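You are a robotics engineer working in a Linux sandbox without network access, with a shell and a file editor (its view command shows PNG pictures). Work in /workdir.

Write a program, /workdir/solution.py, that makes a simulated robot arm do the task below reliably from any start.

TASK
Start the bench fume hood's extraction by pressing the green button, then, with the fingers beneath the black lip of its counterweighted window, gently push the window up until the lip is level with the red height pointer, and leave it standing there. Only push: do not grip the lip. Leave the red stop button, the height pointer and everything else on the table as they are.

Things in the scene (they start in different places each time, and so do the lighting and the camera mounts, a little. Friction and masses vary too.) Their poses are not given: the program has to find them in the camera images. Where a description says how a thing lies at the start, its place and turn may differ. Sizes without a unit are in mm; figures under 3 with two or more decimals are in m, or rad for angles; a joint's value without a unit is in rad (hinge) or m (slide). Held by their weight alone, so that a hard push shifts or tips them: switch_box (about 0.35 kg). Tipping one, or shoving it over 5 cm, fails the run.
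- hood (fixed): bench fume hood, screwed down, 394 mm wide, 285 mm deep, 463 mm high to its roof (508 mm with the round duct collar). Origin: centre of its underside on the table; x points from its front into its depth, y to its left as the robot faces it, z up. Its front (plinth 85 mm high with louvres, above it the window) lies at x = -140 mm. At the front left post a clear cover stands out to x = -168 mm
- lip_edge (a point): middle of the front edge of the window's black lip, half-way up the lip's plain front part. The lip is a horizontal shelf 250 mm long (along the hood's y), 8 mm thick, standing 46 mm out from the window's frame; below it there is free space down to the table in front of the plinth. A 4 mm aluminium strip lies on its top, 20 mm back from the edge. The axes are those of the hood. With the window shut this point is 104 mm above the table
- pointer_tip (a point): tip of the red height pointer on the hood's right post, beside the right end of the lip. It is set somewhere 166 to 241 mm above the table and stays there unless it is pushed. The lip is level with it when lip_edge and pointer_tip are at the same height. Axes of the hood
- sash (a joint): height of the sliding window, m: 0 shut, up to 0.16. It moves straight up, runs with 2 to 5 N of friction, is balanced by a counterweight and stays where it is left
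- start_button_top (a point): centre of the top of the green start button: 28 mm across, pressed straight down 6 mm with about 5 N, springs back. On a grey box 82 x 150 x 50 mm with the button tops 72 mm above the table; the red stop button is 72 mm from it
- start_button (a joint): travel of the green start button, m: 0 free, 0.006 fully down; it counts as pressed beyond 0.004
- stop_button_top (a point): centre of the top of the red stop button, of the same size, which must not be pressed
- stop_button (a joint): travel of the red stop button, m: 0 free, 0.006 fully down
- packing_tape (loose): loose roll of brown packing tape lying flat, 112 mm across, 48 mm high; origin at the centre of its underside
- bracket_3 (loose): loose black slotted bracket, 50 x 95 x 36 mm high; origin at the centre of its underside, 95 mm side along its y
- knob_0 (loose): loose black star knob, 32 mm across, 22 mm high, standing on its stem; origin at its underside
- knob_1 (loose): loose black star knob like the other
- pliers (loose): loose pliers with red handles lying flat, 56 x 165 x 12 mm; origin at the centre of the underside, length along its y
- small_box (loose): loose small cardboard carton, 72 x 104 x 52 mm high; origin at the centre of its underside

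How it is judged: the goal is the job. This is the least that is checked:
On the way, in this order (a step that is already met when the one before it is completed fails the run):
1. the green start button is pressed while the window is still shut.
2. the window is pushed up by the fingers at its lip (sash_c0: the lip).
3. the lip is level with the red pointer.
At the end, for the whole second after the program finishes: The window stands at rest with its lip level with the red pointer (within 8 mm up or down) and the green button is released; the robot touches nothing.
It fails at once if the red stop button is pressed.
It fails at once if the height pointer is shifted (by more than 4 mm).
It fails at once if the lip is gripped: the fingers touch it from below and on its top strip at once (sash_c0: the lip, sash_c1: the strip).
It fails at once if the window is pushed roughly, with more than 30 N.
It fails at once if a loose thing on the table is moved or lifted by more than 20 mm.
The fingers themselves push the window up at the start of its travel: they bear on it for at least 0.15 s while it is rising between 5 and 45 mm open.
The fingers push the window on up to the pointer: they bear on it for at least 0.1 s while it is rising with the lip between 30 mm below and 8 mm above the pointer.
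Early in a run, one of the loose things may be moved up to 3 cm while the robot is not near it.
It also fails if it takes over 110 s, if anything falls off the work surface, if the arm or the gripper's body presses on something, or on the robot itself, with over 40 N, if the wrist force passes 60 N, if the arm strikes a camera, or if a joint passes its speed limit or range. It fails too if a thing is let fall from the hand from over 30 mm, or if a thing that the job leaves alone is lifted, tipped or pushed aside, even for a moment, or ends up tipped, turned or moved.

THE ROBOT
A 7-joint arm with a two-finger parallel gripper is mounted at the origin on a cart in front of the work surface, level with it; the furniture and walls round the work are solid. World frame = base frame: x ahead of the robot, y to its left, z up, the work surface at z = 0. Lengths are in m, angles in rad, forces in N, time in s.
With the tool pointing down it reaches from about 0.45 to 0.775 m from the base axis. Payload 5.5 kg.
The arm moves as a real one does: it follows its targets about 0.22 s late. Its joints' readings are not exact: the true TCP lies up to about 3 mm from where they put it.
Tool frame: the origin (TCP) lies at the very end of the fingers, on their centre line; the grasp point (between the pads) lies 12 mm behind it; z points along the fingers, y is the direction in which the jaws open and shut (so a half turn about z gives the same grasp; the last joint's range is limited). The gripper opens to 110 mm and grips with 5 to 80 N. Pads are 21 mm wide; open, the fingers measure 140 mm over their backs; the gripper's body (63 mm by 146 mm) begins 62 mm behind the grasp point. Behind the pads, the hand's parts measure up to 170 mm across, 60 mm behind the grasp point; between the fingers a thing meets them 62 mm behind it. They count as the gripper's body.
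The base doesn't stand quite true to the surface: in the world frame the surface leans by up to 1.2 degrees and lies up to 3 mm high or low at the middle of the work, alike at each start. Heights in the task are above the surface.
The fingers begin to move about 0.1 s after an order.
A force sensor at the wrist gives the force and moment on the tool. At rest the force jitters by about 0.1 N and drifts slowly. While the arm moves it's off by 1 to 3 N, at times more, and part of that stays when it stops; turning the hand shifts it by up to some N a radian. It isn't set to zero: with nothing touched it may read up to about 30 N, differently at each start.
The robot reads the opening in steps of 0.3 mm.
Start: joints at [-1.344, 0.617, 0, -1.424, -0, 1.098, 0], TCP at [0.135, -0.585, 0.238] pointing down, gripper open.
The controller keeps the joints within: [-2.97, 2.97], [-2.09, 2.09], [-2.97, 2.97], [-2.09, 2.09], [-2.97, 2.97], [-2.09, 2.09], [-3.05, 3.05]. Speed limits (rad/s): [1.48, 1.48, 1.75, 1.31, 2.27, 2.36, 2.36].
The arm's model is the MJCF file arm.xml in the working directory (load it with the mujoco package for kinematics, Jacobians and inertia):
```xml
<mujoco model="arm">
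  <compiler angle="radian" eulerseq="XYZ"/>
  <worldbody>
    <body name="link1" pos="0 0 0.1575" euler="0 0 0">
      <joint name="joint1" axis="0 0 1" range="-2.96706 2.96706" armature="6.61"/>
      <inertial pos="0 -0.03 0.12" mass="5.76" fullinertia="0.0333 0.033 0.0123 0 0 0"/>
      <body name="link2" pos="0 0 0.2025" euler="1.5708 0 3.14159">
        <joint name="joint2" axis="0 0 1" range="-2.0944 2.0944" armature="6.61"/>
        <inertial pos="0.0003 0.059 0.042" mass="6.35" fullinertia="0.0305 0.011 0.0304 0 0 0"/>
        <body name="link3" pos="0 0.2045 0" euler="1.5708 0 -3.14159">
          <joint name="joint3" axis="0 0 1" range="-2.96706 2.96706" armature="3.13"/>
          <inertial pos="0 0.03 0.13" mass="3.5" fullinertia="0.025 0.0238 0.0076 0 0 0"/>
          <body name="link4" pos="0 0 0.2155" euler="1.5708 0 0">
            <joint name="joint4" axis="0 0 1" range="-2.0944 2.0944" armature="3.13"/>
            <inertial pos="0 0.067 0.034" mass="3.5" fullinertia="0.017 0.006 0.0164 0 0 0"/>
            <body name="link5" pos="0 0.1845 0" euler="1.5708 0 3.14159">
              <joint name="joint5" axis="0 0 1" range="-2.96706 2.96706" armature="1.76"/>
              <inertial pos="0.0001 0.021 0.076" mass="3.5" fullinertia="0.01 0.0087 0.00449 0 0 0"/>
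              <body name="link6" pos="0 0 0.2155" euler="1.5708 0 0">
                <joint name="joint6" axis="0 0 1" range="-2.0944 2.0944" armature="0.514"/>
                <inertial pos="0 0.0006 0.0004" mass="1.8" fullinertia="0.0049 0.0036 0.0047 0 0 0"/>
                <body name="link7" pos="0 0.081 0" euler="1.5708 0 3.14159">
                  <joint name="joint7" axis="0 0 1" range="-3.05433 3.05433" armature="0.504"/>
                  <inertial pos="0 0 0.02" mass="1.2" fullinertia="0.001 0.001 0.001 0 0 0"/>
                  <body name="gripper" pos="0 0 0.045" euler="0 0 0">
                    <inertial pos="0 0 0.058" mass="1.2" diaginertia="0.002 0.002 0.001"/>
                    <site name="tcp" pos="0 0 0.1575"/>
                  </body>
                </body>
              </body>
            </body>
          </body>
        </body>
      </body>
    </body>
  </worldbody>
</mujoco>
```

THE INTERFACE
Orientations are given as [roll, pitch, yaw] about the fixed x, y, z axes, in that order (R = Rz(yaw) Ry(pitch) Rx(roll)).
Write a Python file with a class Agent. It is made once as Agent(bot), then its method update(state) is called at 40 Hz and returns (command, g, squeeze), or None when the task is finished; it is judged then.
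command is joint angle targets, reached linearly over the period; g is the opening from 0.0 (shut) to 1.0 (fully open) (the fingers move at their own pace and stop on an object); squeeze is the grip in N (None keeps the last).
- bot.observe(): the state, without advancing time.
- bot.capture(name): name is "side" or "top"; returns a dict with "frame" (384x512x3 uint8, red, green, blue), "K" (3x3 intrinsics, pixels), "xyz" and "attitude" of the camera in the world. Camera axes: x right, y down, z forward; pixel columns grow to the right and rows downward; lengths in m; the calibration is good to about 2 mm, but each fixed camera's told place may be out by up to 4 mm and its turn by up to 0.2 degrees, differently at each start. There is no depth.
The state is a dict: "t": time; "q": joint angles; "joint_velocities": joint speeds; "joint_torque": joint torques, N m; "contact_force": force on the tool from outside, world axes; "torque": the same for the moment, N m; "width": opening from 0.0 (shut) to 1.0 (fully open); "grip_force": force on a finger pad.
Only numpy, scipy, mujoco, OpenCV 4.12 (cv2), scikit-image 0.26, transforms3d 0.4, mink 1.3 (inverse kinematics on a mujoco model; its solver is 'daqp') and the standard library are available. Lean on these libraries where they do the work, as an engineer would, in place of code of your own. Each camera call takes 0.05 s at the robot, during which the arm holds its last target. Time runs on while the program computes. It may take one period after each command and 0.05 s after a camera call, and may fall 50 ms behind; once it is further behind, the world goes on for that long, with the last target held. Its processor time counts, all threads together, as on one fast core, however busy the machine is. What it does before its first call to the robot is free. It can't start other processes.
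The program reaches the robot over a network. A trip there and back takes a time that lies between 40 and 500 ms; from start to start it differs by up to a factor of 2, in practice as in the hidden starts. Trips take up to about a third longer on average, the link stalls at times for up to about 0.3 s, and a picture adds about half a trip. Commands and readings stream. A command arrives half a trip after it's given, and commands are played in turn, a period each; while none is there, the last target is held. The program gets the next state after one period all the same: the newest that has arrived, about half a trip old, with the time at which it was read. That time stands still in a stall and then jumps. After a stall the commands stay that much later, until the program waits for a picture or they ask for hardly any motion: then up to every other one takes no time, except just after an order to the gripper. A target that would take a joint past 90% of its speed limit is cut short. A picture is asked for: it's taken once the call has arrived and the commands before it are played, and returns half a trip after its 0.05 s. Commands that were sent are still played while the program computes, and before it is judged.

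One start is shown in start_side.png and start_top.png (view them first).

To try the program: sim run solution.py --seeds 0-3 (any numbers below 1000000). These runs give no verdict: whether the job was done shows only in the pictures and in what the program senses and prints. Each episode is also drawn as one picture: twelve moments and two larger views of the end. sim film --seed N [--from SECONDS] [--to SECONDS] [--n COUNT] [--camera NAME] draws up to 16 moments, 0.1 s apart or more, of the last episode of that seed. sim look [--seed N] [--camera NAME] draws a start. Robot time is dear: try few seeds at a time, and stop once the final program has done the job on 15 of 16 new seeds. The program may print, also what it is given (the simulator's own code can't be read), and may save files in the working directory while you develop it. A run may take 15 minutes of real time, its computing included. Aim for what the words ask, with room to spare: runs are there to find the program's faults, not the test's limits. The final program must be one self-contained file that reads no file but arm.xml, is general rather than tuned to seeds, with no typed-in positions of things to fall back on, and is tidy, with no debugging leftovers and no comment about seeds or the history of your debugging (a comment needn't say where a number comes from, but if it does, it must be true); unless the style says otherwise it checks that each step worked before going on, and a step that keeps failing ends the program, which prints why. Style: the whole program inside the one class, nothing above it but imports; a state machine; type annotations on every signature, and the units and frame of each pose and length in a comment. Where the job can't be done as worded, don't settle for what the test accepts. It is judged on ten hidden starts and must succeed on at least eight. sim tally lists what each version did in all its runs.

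View /workdir/start_side.png

View /workdir/start_top.png

```bash
cd /workdir; ls -la; sim --help; sim run --help; sim look --help; sim film --help; nproc
```

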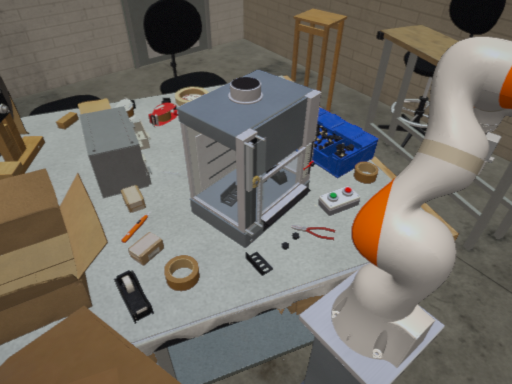

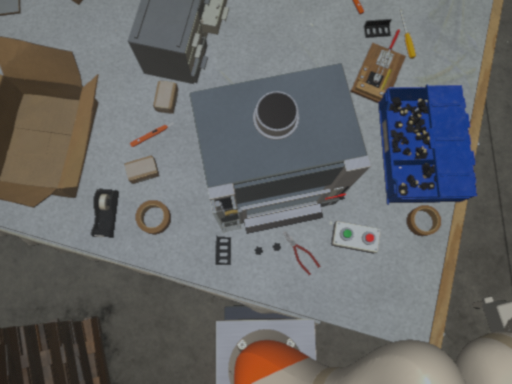

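```text
total 476
drwxr-xr-x  3 agent agent   4096 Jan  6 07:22 .
drwxr-xr-x 23 root  root    4096 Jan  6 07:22 ..
-rw-r--r--  1 agent agent   2241 Jan  1  1970 arm.xml
drwxr-xr-x  2 agent agent   4096 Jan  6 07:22 pics
-rw-r--r--  1 agent agent 247831 Jan  1  1970 start_side.png
-rw-r--r--  1 agent agent 221075 Jan  1  1970 start_top.png
usage: sim [-h] {run,look,film,tally} ...

positional arguments:
  {run,look,film,tally}

options:
  -h, --help            show this help message and exit
usage: sim run [-h] [--seeds SEEDS] [--film] program

positional arguments:
  program

options:
  -h, --help     show this help message and exit
  --seeds SEEDS
  --film
usage: sim look [-h] [--seed SEED] [--camera CAMERA]

options:
  -h, --help       show this help message and exit
  --seed SEED
  --camera CAMERA
usage: sim film [-h] [--seed SEED] [--from START] [--to STOP] [--n N]
                [--camera CAMERA]

options:
  -h, --help       show this help message and exit
  --seed SEED
  --from START
  --to STOP
  --n N
  --camera CAMERA
4
```

```bash
cd /workdir; sim look --seed 1; sim look --seed 2 --camera top; ls -la pics; python -c "
import cv2
for n in ['side','top']:
    im=cv2.imread(f'start_{n}.png'); print(im.shape)
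    c=im[50:290,160:400]
    cv2.imwrite(f'/tmp/z_{n}.png',cv2.resize(c,None,fx=4,fy=4,interpolation=cv2.INTER_CUBIC))
"
```

View /tmp/z_side.png

View /tmp/z_top.png

```text
picture: /workdir/pics/look_1.png
picture: /workdir/pics/look_2.png
total 472
drwxr-xr-x 2 agent agent   4096 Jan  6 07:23 .
drwxr-xr-x 3 agent agent   4096 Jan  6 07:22 ..
-rw-r--r-- 1 agent agent 246713 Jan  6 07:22 look_1.png
-rw-r--r-- 1 agent agent 222651 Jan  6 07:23 look_2.png
(384, 512, 3)
(384, 512, 3)
```

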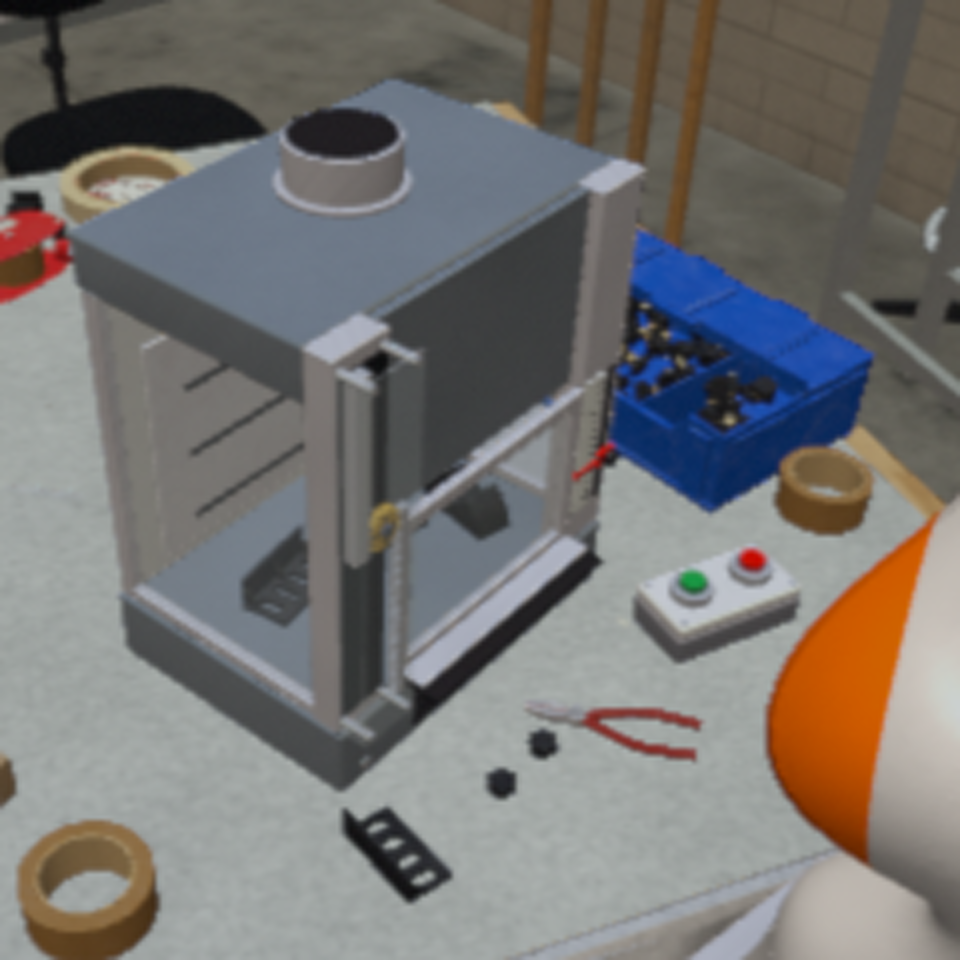

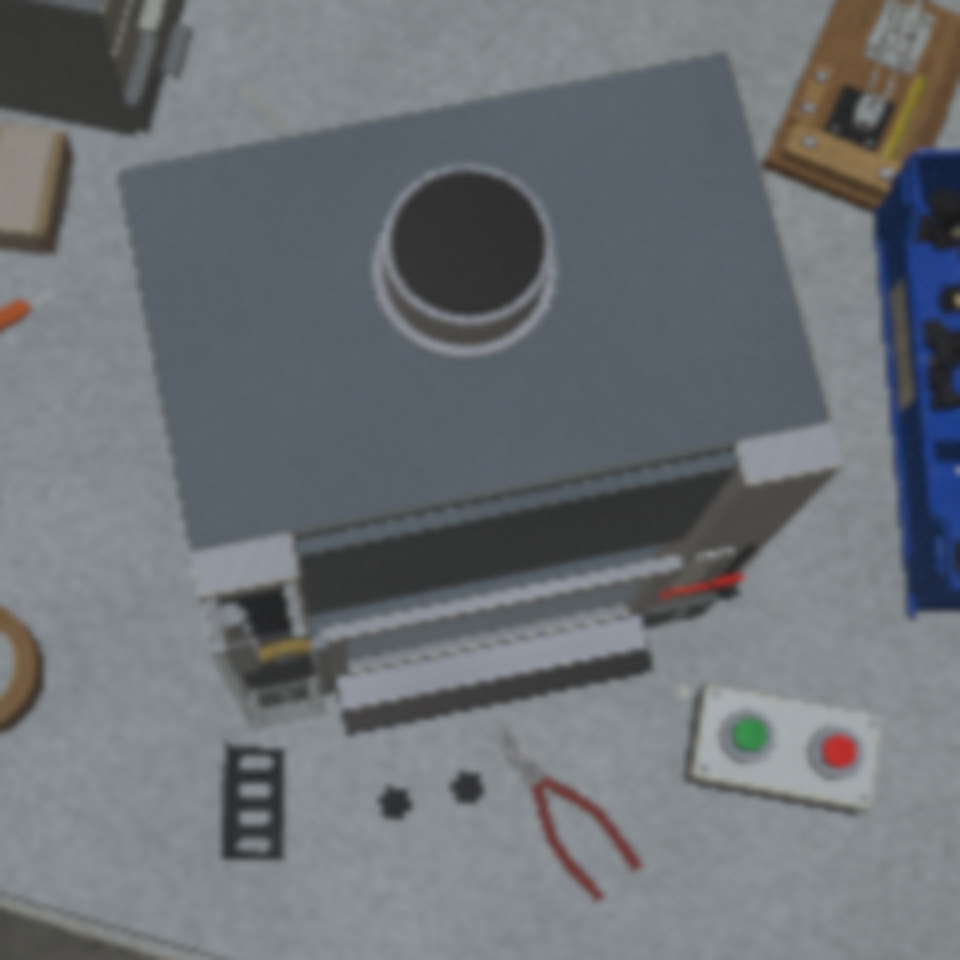

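```bash
cd /workdir; mkdir -p data; cat > grab.py <<'E'
import numpy as np, pickle, time, os
class Agent:
    def __init__(s,bot):
        s.bot=bot
    def update(s,st):
        d={'st':st}
        for n in ['side','top']:
            d[n]=[s.bot.capture(n) for _ in range(3)]
            c=d[n][0]; print(n,np.round(c['xyz'],3),np.round(c['attitude'],3),np.round(c['K'][[0,1,0,1],[0,1,2,2]],1))
        print(st, s.bot.observe()['t'])
        fn=f'data/g_{time.time():.3f}_{os.getpid()}.pkl'; print(fn)
        pickle.dump(d,open(fn,'wb'))
        return None
E
time sim run grab.py --seeds 0-7; ls data pics
```

```text
seed 0: ran (3.2 s)
  peaks (forces smoothed over 0.04 s; joint_speed as a share of its limit): {'wrist_N': 0.03, 'joint_speed': 0.0}
  printed:
    side [-0.259  0.675  1.016] [-2.274e+00 -1.000e-03 -2.279e+00] [376.3 376.3 255.8 194.4]
    top [0.275 0.06  1.445] [-2.947 -0.011 -1.574] [431.7 431.7 250.8 192.6]
    {'t': 0.0, 'q': array([-1.34400135e+00,  6.17299528e-01,  2.41311955e-06, -1.42439917e+00,
            1.17885024e-07,  1.09829548e+00,  2.30373322e-06]), 'joint_velocities': array([-0.00178523, -0.00091329, -0.00147949, -0.00025419,  0.00077837,
            0.00245565,  0.00035342]), 'joint_torque': array([ 7.11011381e-01, -6.05746451e+01, -1.27284883e-01,  2.46300970e+01,
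           -5.89977727e-01,  1.73132733e-02,  1.45380185e-02]), 'contact_force': array([ 2.51146051,  4.52087869, -7.55294211]), 'torque': array([ 0.14915429, -0.15871916, -0.04671816]), 'grip_force': 0.0, 'width': 0.9988235294117647} 1.8167
    data/g_1799220202.750_961.pkl
seed 1: ran (2.68 s)
  peaks (forces smoothed over 0.04 s; joint_speed as a share of its limit): {'wrist_N': 0.03, 'joint_speed': 0.0}
  printed:
    side [-0.241  0.68   1.039] [-2.296 -0.008 -2.296] [376.3 376.3 255.8 194.4]
    top [0.278 0.049 1.442] [-2.971 -0.015 -1.59 ] [431.7 431.7 250.8 192.6]
    {'t': 0.0, 'q': array([-1.34399988e+00,  6.17300876e-01,  3.61801062e-07, -1.42440063e+00,
            5.33399791e-07,  1.09829937e+00, -6.03633194e-07]), 'joint_velocities': array([-0.00152162, -0.00024381,  0.00195986,  0.00130533,  0.00100466,
            0.00108729,  0.00086989]), 'joint_torque': array([ 7.13145369e-01, -6.05587662e+01, -1.19651319e-01,  2.46489990e+01,
           -5.75833007e-01,  2.34118822e-02,  1.42893977e-02]), 'contact_force': array([ 0.58865255, -4.52816521, -1.95351767]), 'torque': array([-0.05332781, -0.00643305, -0.01338477]), 'grip_force': 0.0, 'width': 0.9988235294117647} 1.3167
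    data/g_1799220200.810_963.pkl
seed 2: ran (2.91 s)
  peaks (forces smoothed over 0.04 s; joint_speed as a share of its limit): {'wrist_N': 0.03, 'joint_speed': 0.0}
  printed:
    side [-0.237  0.674  1.034] [-2.287  0.006 -2.263] [376.3 376.3 255.8 194.4]
    top [0.262 0.042 1.469] [-2.953e+00 -2.000e-03 -1.599e+00] [431.7 431.7 250.8 192.6]
    {'t': 0.0, 'q': array([-1.34399790e+00,  6.17300927e-01,  1.30783261e-06, -1.42439931e+00,
           -1.06691796e-06,  1.09830055e+00,  3.76642112e-07]), 'joint_velocities': array([ 0.00114124,  0.00047545,  0.00109382, -0.00156842,  0.00078212,
            0.00016746,  0.00031264]), 'joint_torque': array([ 7.10724920e-01, -6.05733412e+01, -1.43383586e-01,  2.46299238e+01,
           -5.85627533e-01,  1.83909514e-02, -2.63751910e-03]), 'contact_force': array([-0.19051249, -1.54604812, -6.53982084]), 'torque': array([ 0.00089894,  0.10094208, -0.02487609]), 'grip_force': 0.0, 'width': 0.9988235294117647} 1.5333
    data/g_1799220201.594_962.pkl
seed 3: ran (2.83 s)
  peaks (forces smoothed over 0.04 s; joint_speed as a share of its limit): {'wrist_N': 0.03, 'joint_speed': 0.0}
  printed:
    side [-0.259  0.671  1.03 ] [-2.291 -0.037 -2.219] [376.3 376.3 255.8 194.4]
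    top [0.278 0.042 1.465] [-2.964 -0.004 -1.583] [431.7 431.7 250.8 192.6]
    {'t': 0.0, 'q': array([-1.34399932e+00,  6.17300662e-01, -1.61306259e-07, -1.42439947e+00,
            2.51309225e-06,  1.09829860e+00,  8.40462744e-07]), 'joint_velocities': array([ 2.00249309e-04,  8.31235556e-04, -3.42265480e-04, -1.14869550e-03,
           -9.12563938e-05, -1.37793633e-03,  7.75545737e-05]), 'joint_torque': array([ 7.26846139e-01, -6.05665604e+01, -1.35093389e-01,  2.46154223e+01,
           -5.86040356e-01,  2.76074617e-02,  1.76033914e-02]), 'contact_force': array([2.20024323, 0.13979392, 0.49580351]), 'torque': array([ 0.00421981, -0.0304385 , -0.02163032]), 'grip_force': 0.0, 'width': 0.9988235294117647} 1.45
    data/g_1799220201.364_964.pkl
seed 4: ran (3.33 s)
  peaks (forces smoothed over 0.04 s; joint_speed as a share of its limit): {'wrist_N': 0.03, 'joint_speed': 0.0}
  printed:
    side [-0.251  0.682  1.04 ] [-2.273 -0.034 -2.252] [376.3 376.3 255.8 194.4]
    top [0.279 0.048 1.44 ] [-2.943 -0.004 -1.643] [431.7 431.7 250.8 192.6]
    {'t': 0.0, 'q': array([-1.34399953e+00,  6.17300938e-01,  8.92471946e-07, -1.42439829e+00,
            8.40231538e-07,  1.09829850e+00, -2.35150105e-06]), 'joint_velocities': array([-5.03732585e-04, -9.67229858e-04, -8.14118970e-04,  1.70965395e-04,
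            6.00137709e-04, -6.42183326e-04,  7.28805343e-05]), 'joint_torque': array([ 7.16423337e-01, -6.05861921e+01, -1.40896053e-01,  2.46328358e+01,
           -5.93263863e-01,  3.92951962e-02, -6.48417990e-03]), 'contact_force': array([-5.64447992, -0.60730907, -1.62964723]), 'torque': array([ 0.0006583 ,  0.18105629, -0.0419114 ]), 'grip_force': 0.0, 'width': 0.9988235294117647} 1.925
    data/g_1799220213.630_996.pkl
seed 5: ran (2.81 s)
  peaks (forces smoothed over 0.04 s; joint_speed as a share of its limit): {'wrist_N': 0.03, 'joint_speed': 0.0}
  printed:
    side [-0.228  0.671  1.023] [-2.303  0.003 -2.274] [376.3 376.3 255.8 194.4]
    top [0.252 0.048 1.471] [-2.938 -0.007 -1.607] [431.7 431.7 250.8 192.6]
    {'t': 0.0, 'q': array([-1.34399921e+00,  6.17299379e-01,  5.10002860e-07, -1.42440172e+00,
            1.11965482e-06,  1.09829665e+00, -2.79700771e-06]), 'joint_velocities': array([-0.00086672, -0.00176468,  0.00056168, -0.00028229,  0.00070336,
           -0.00255471, -0.00097231]), 'joint_torque': array([ 7.23046386e-01, -6.05900488e+01, -1.26342792e-01,  2.46081134e+01,
           -5.96129247e-01,  1.44474531e-02,  2.10179563e-02]), 'contact_force': array([ 0.90716978, -5.27111918, -1.07671427]), 'torque': array([-0.29190113, -0.08346275,  0.17270965]), 'grip_force': 0.0, 'width': 0.9988235294117647} 1.4417
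    data/g_1799220213.116_999.pkl
seed 6: ran (2.82 s)
  peaks (forces smoothed over 0.04 s; joint_speed as a share of its limit): {'wrist_N': 0.03, 'joint_speed': 0.0}
  printed:
    side [-0.255  0.668  1.04 ] [-2.3   -0.014 -2.24 ] [376.3 376.3 255.8 194.4]
    top [0.261 0.03  1.467] [-2.957 -0.008 -1.547] [431.7 431.7 250.8 192.6]
    {'t': 0.0, 'q': array([-1.34400148e+00,  6.17299137e-01,  4.56874354e-07, -1.42440010e+00,
           -1.55574763e-06,  1.09830030e+00, -2.52025021e-07]), 'joint_velocities': array([ 0.00013632, -0.00110835, -0.00056178,  0.00030431,  0.00027565,
           -0.00075232,  0.0002436 ]), 'joint_torque': array([ 7.29889413e-01, -6.05595890e+01, -1.26607225e-01,  2.46329455e+01,
           -6.03145727e-01,  2.65302624e-02,  3.20306145e-03]), 'contact_force': array([-2.23348232,  6.113325  ,  0.65521334]), 'torque': array([0.17210088, 0.0453849 , 0.16449331]), 'grip_force': 0.0, 'width': 0.9988235294117647} 1.45
    data/g_1799220214.308_1002.pkl
seed 7: ran (3.39 s)
  peaks (forces smoothed over 0.04 s; joint_speed as a share of its limit): {'wrist_N': 0.03, 'joint_speed': 0.0}
  printed:
    side [-0.257  0.655  1.009] [-2.276 -0.03  -2.231] [376.3 376.3 255.8 194.4]
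    top [0.279 0.06  1.437] [-2.966 -0.037 -1.586] [431.7 431.7 250.8 192.6]
    {'t': 0.0, 'q': array([-1.34400094e+00,  6.17300988e-01,  1.43467444e-07, -1.42440228e+00,
            8.52089054e-07,  1.09829713e+00, -3.29341893e-07]), 'joint_velocities': array([ 9.90858148e-05, -8.45945402e-06,  1.49285753e-03, -1.28733619e-03,
            5.73042009e-04,  4.24186101e-04, -6.02192412e-04]), 'joint_torque': array([ 7.43593302e-01, -6.05843517e+01, -1.53016282e-01,  2.46476398e+01,
           -5.94431369e-01,  2.41840672e-04,  1.57050839e-02]), 'contact_force': array([ 1.30396391, -4.27526278,  0.4369905 ]), 'torque': array([-0.09845002, -0.02303454,  0.04137606]), 'grip_force': 0.0, 'width': 0.9988235294117647} 2.0083
    data/g_1799220217.233_1005.pkl
8 run
data:
g_1799220200.810_963.pkl
g_1799220201.364_964.pkl
g_1799220201.594_962.pkl
g_1799220202.750_961.pkl
g_1799220213.116_999.pkl
g_1799220213.630_996.pkl
g_1799220214.308_1002.pkl
g_1799220217.233_1005.pkl

pics:
look_1.png
look_2.png

real	0m28.750s
user	0m0.026s
sys	0m0.015s
```

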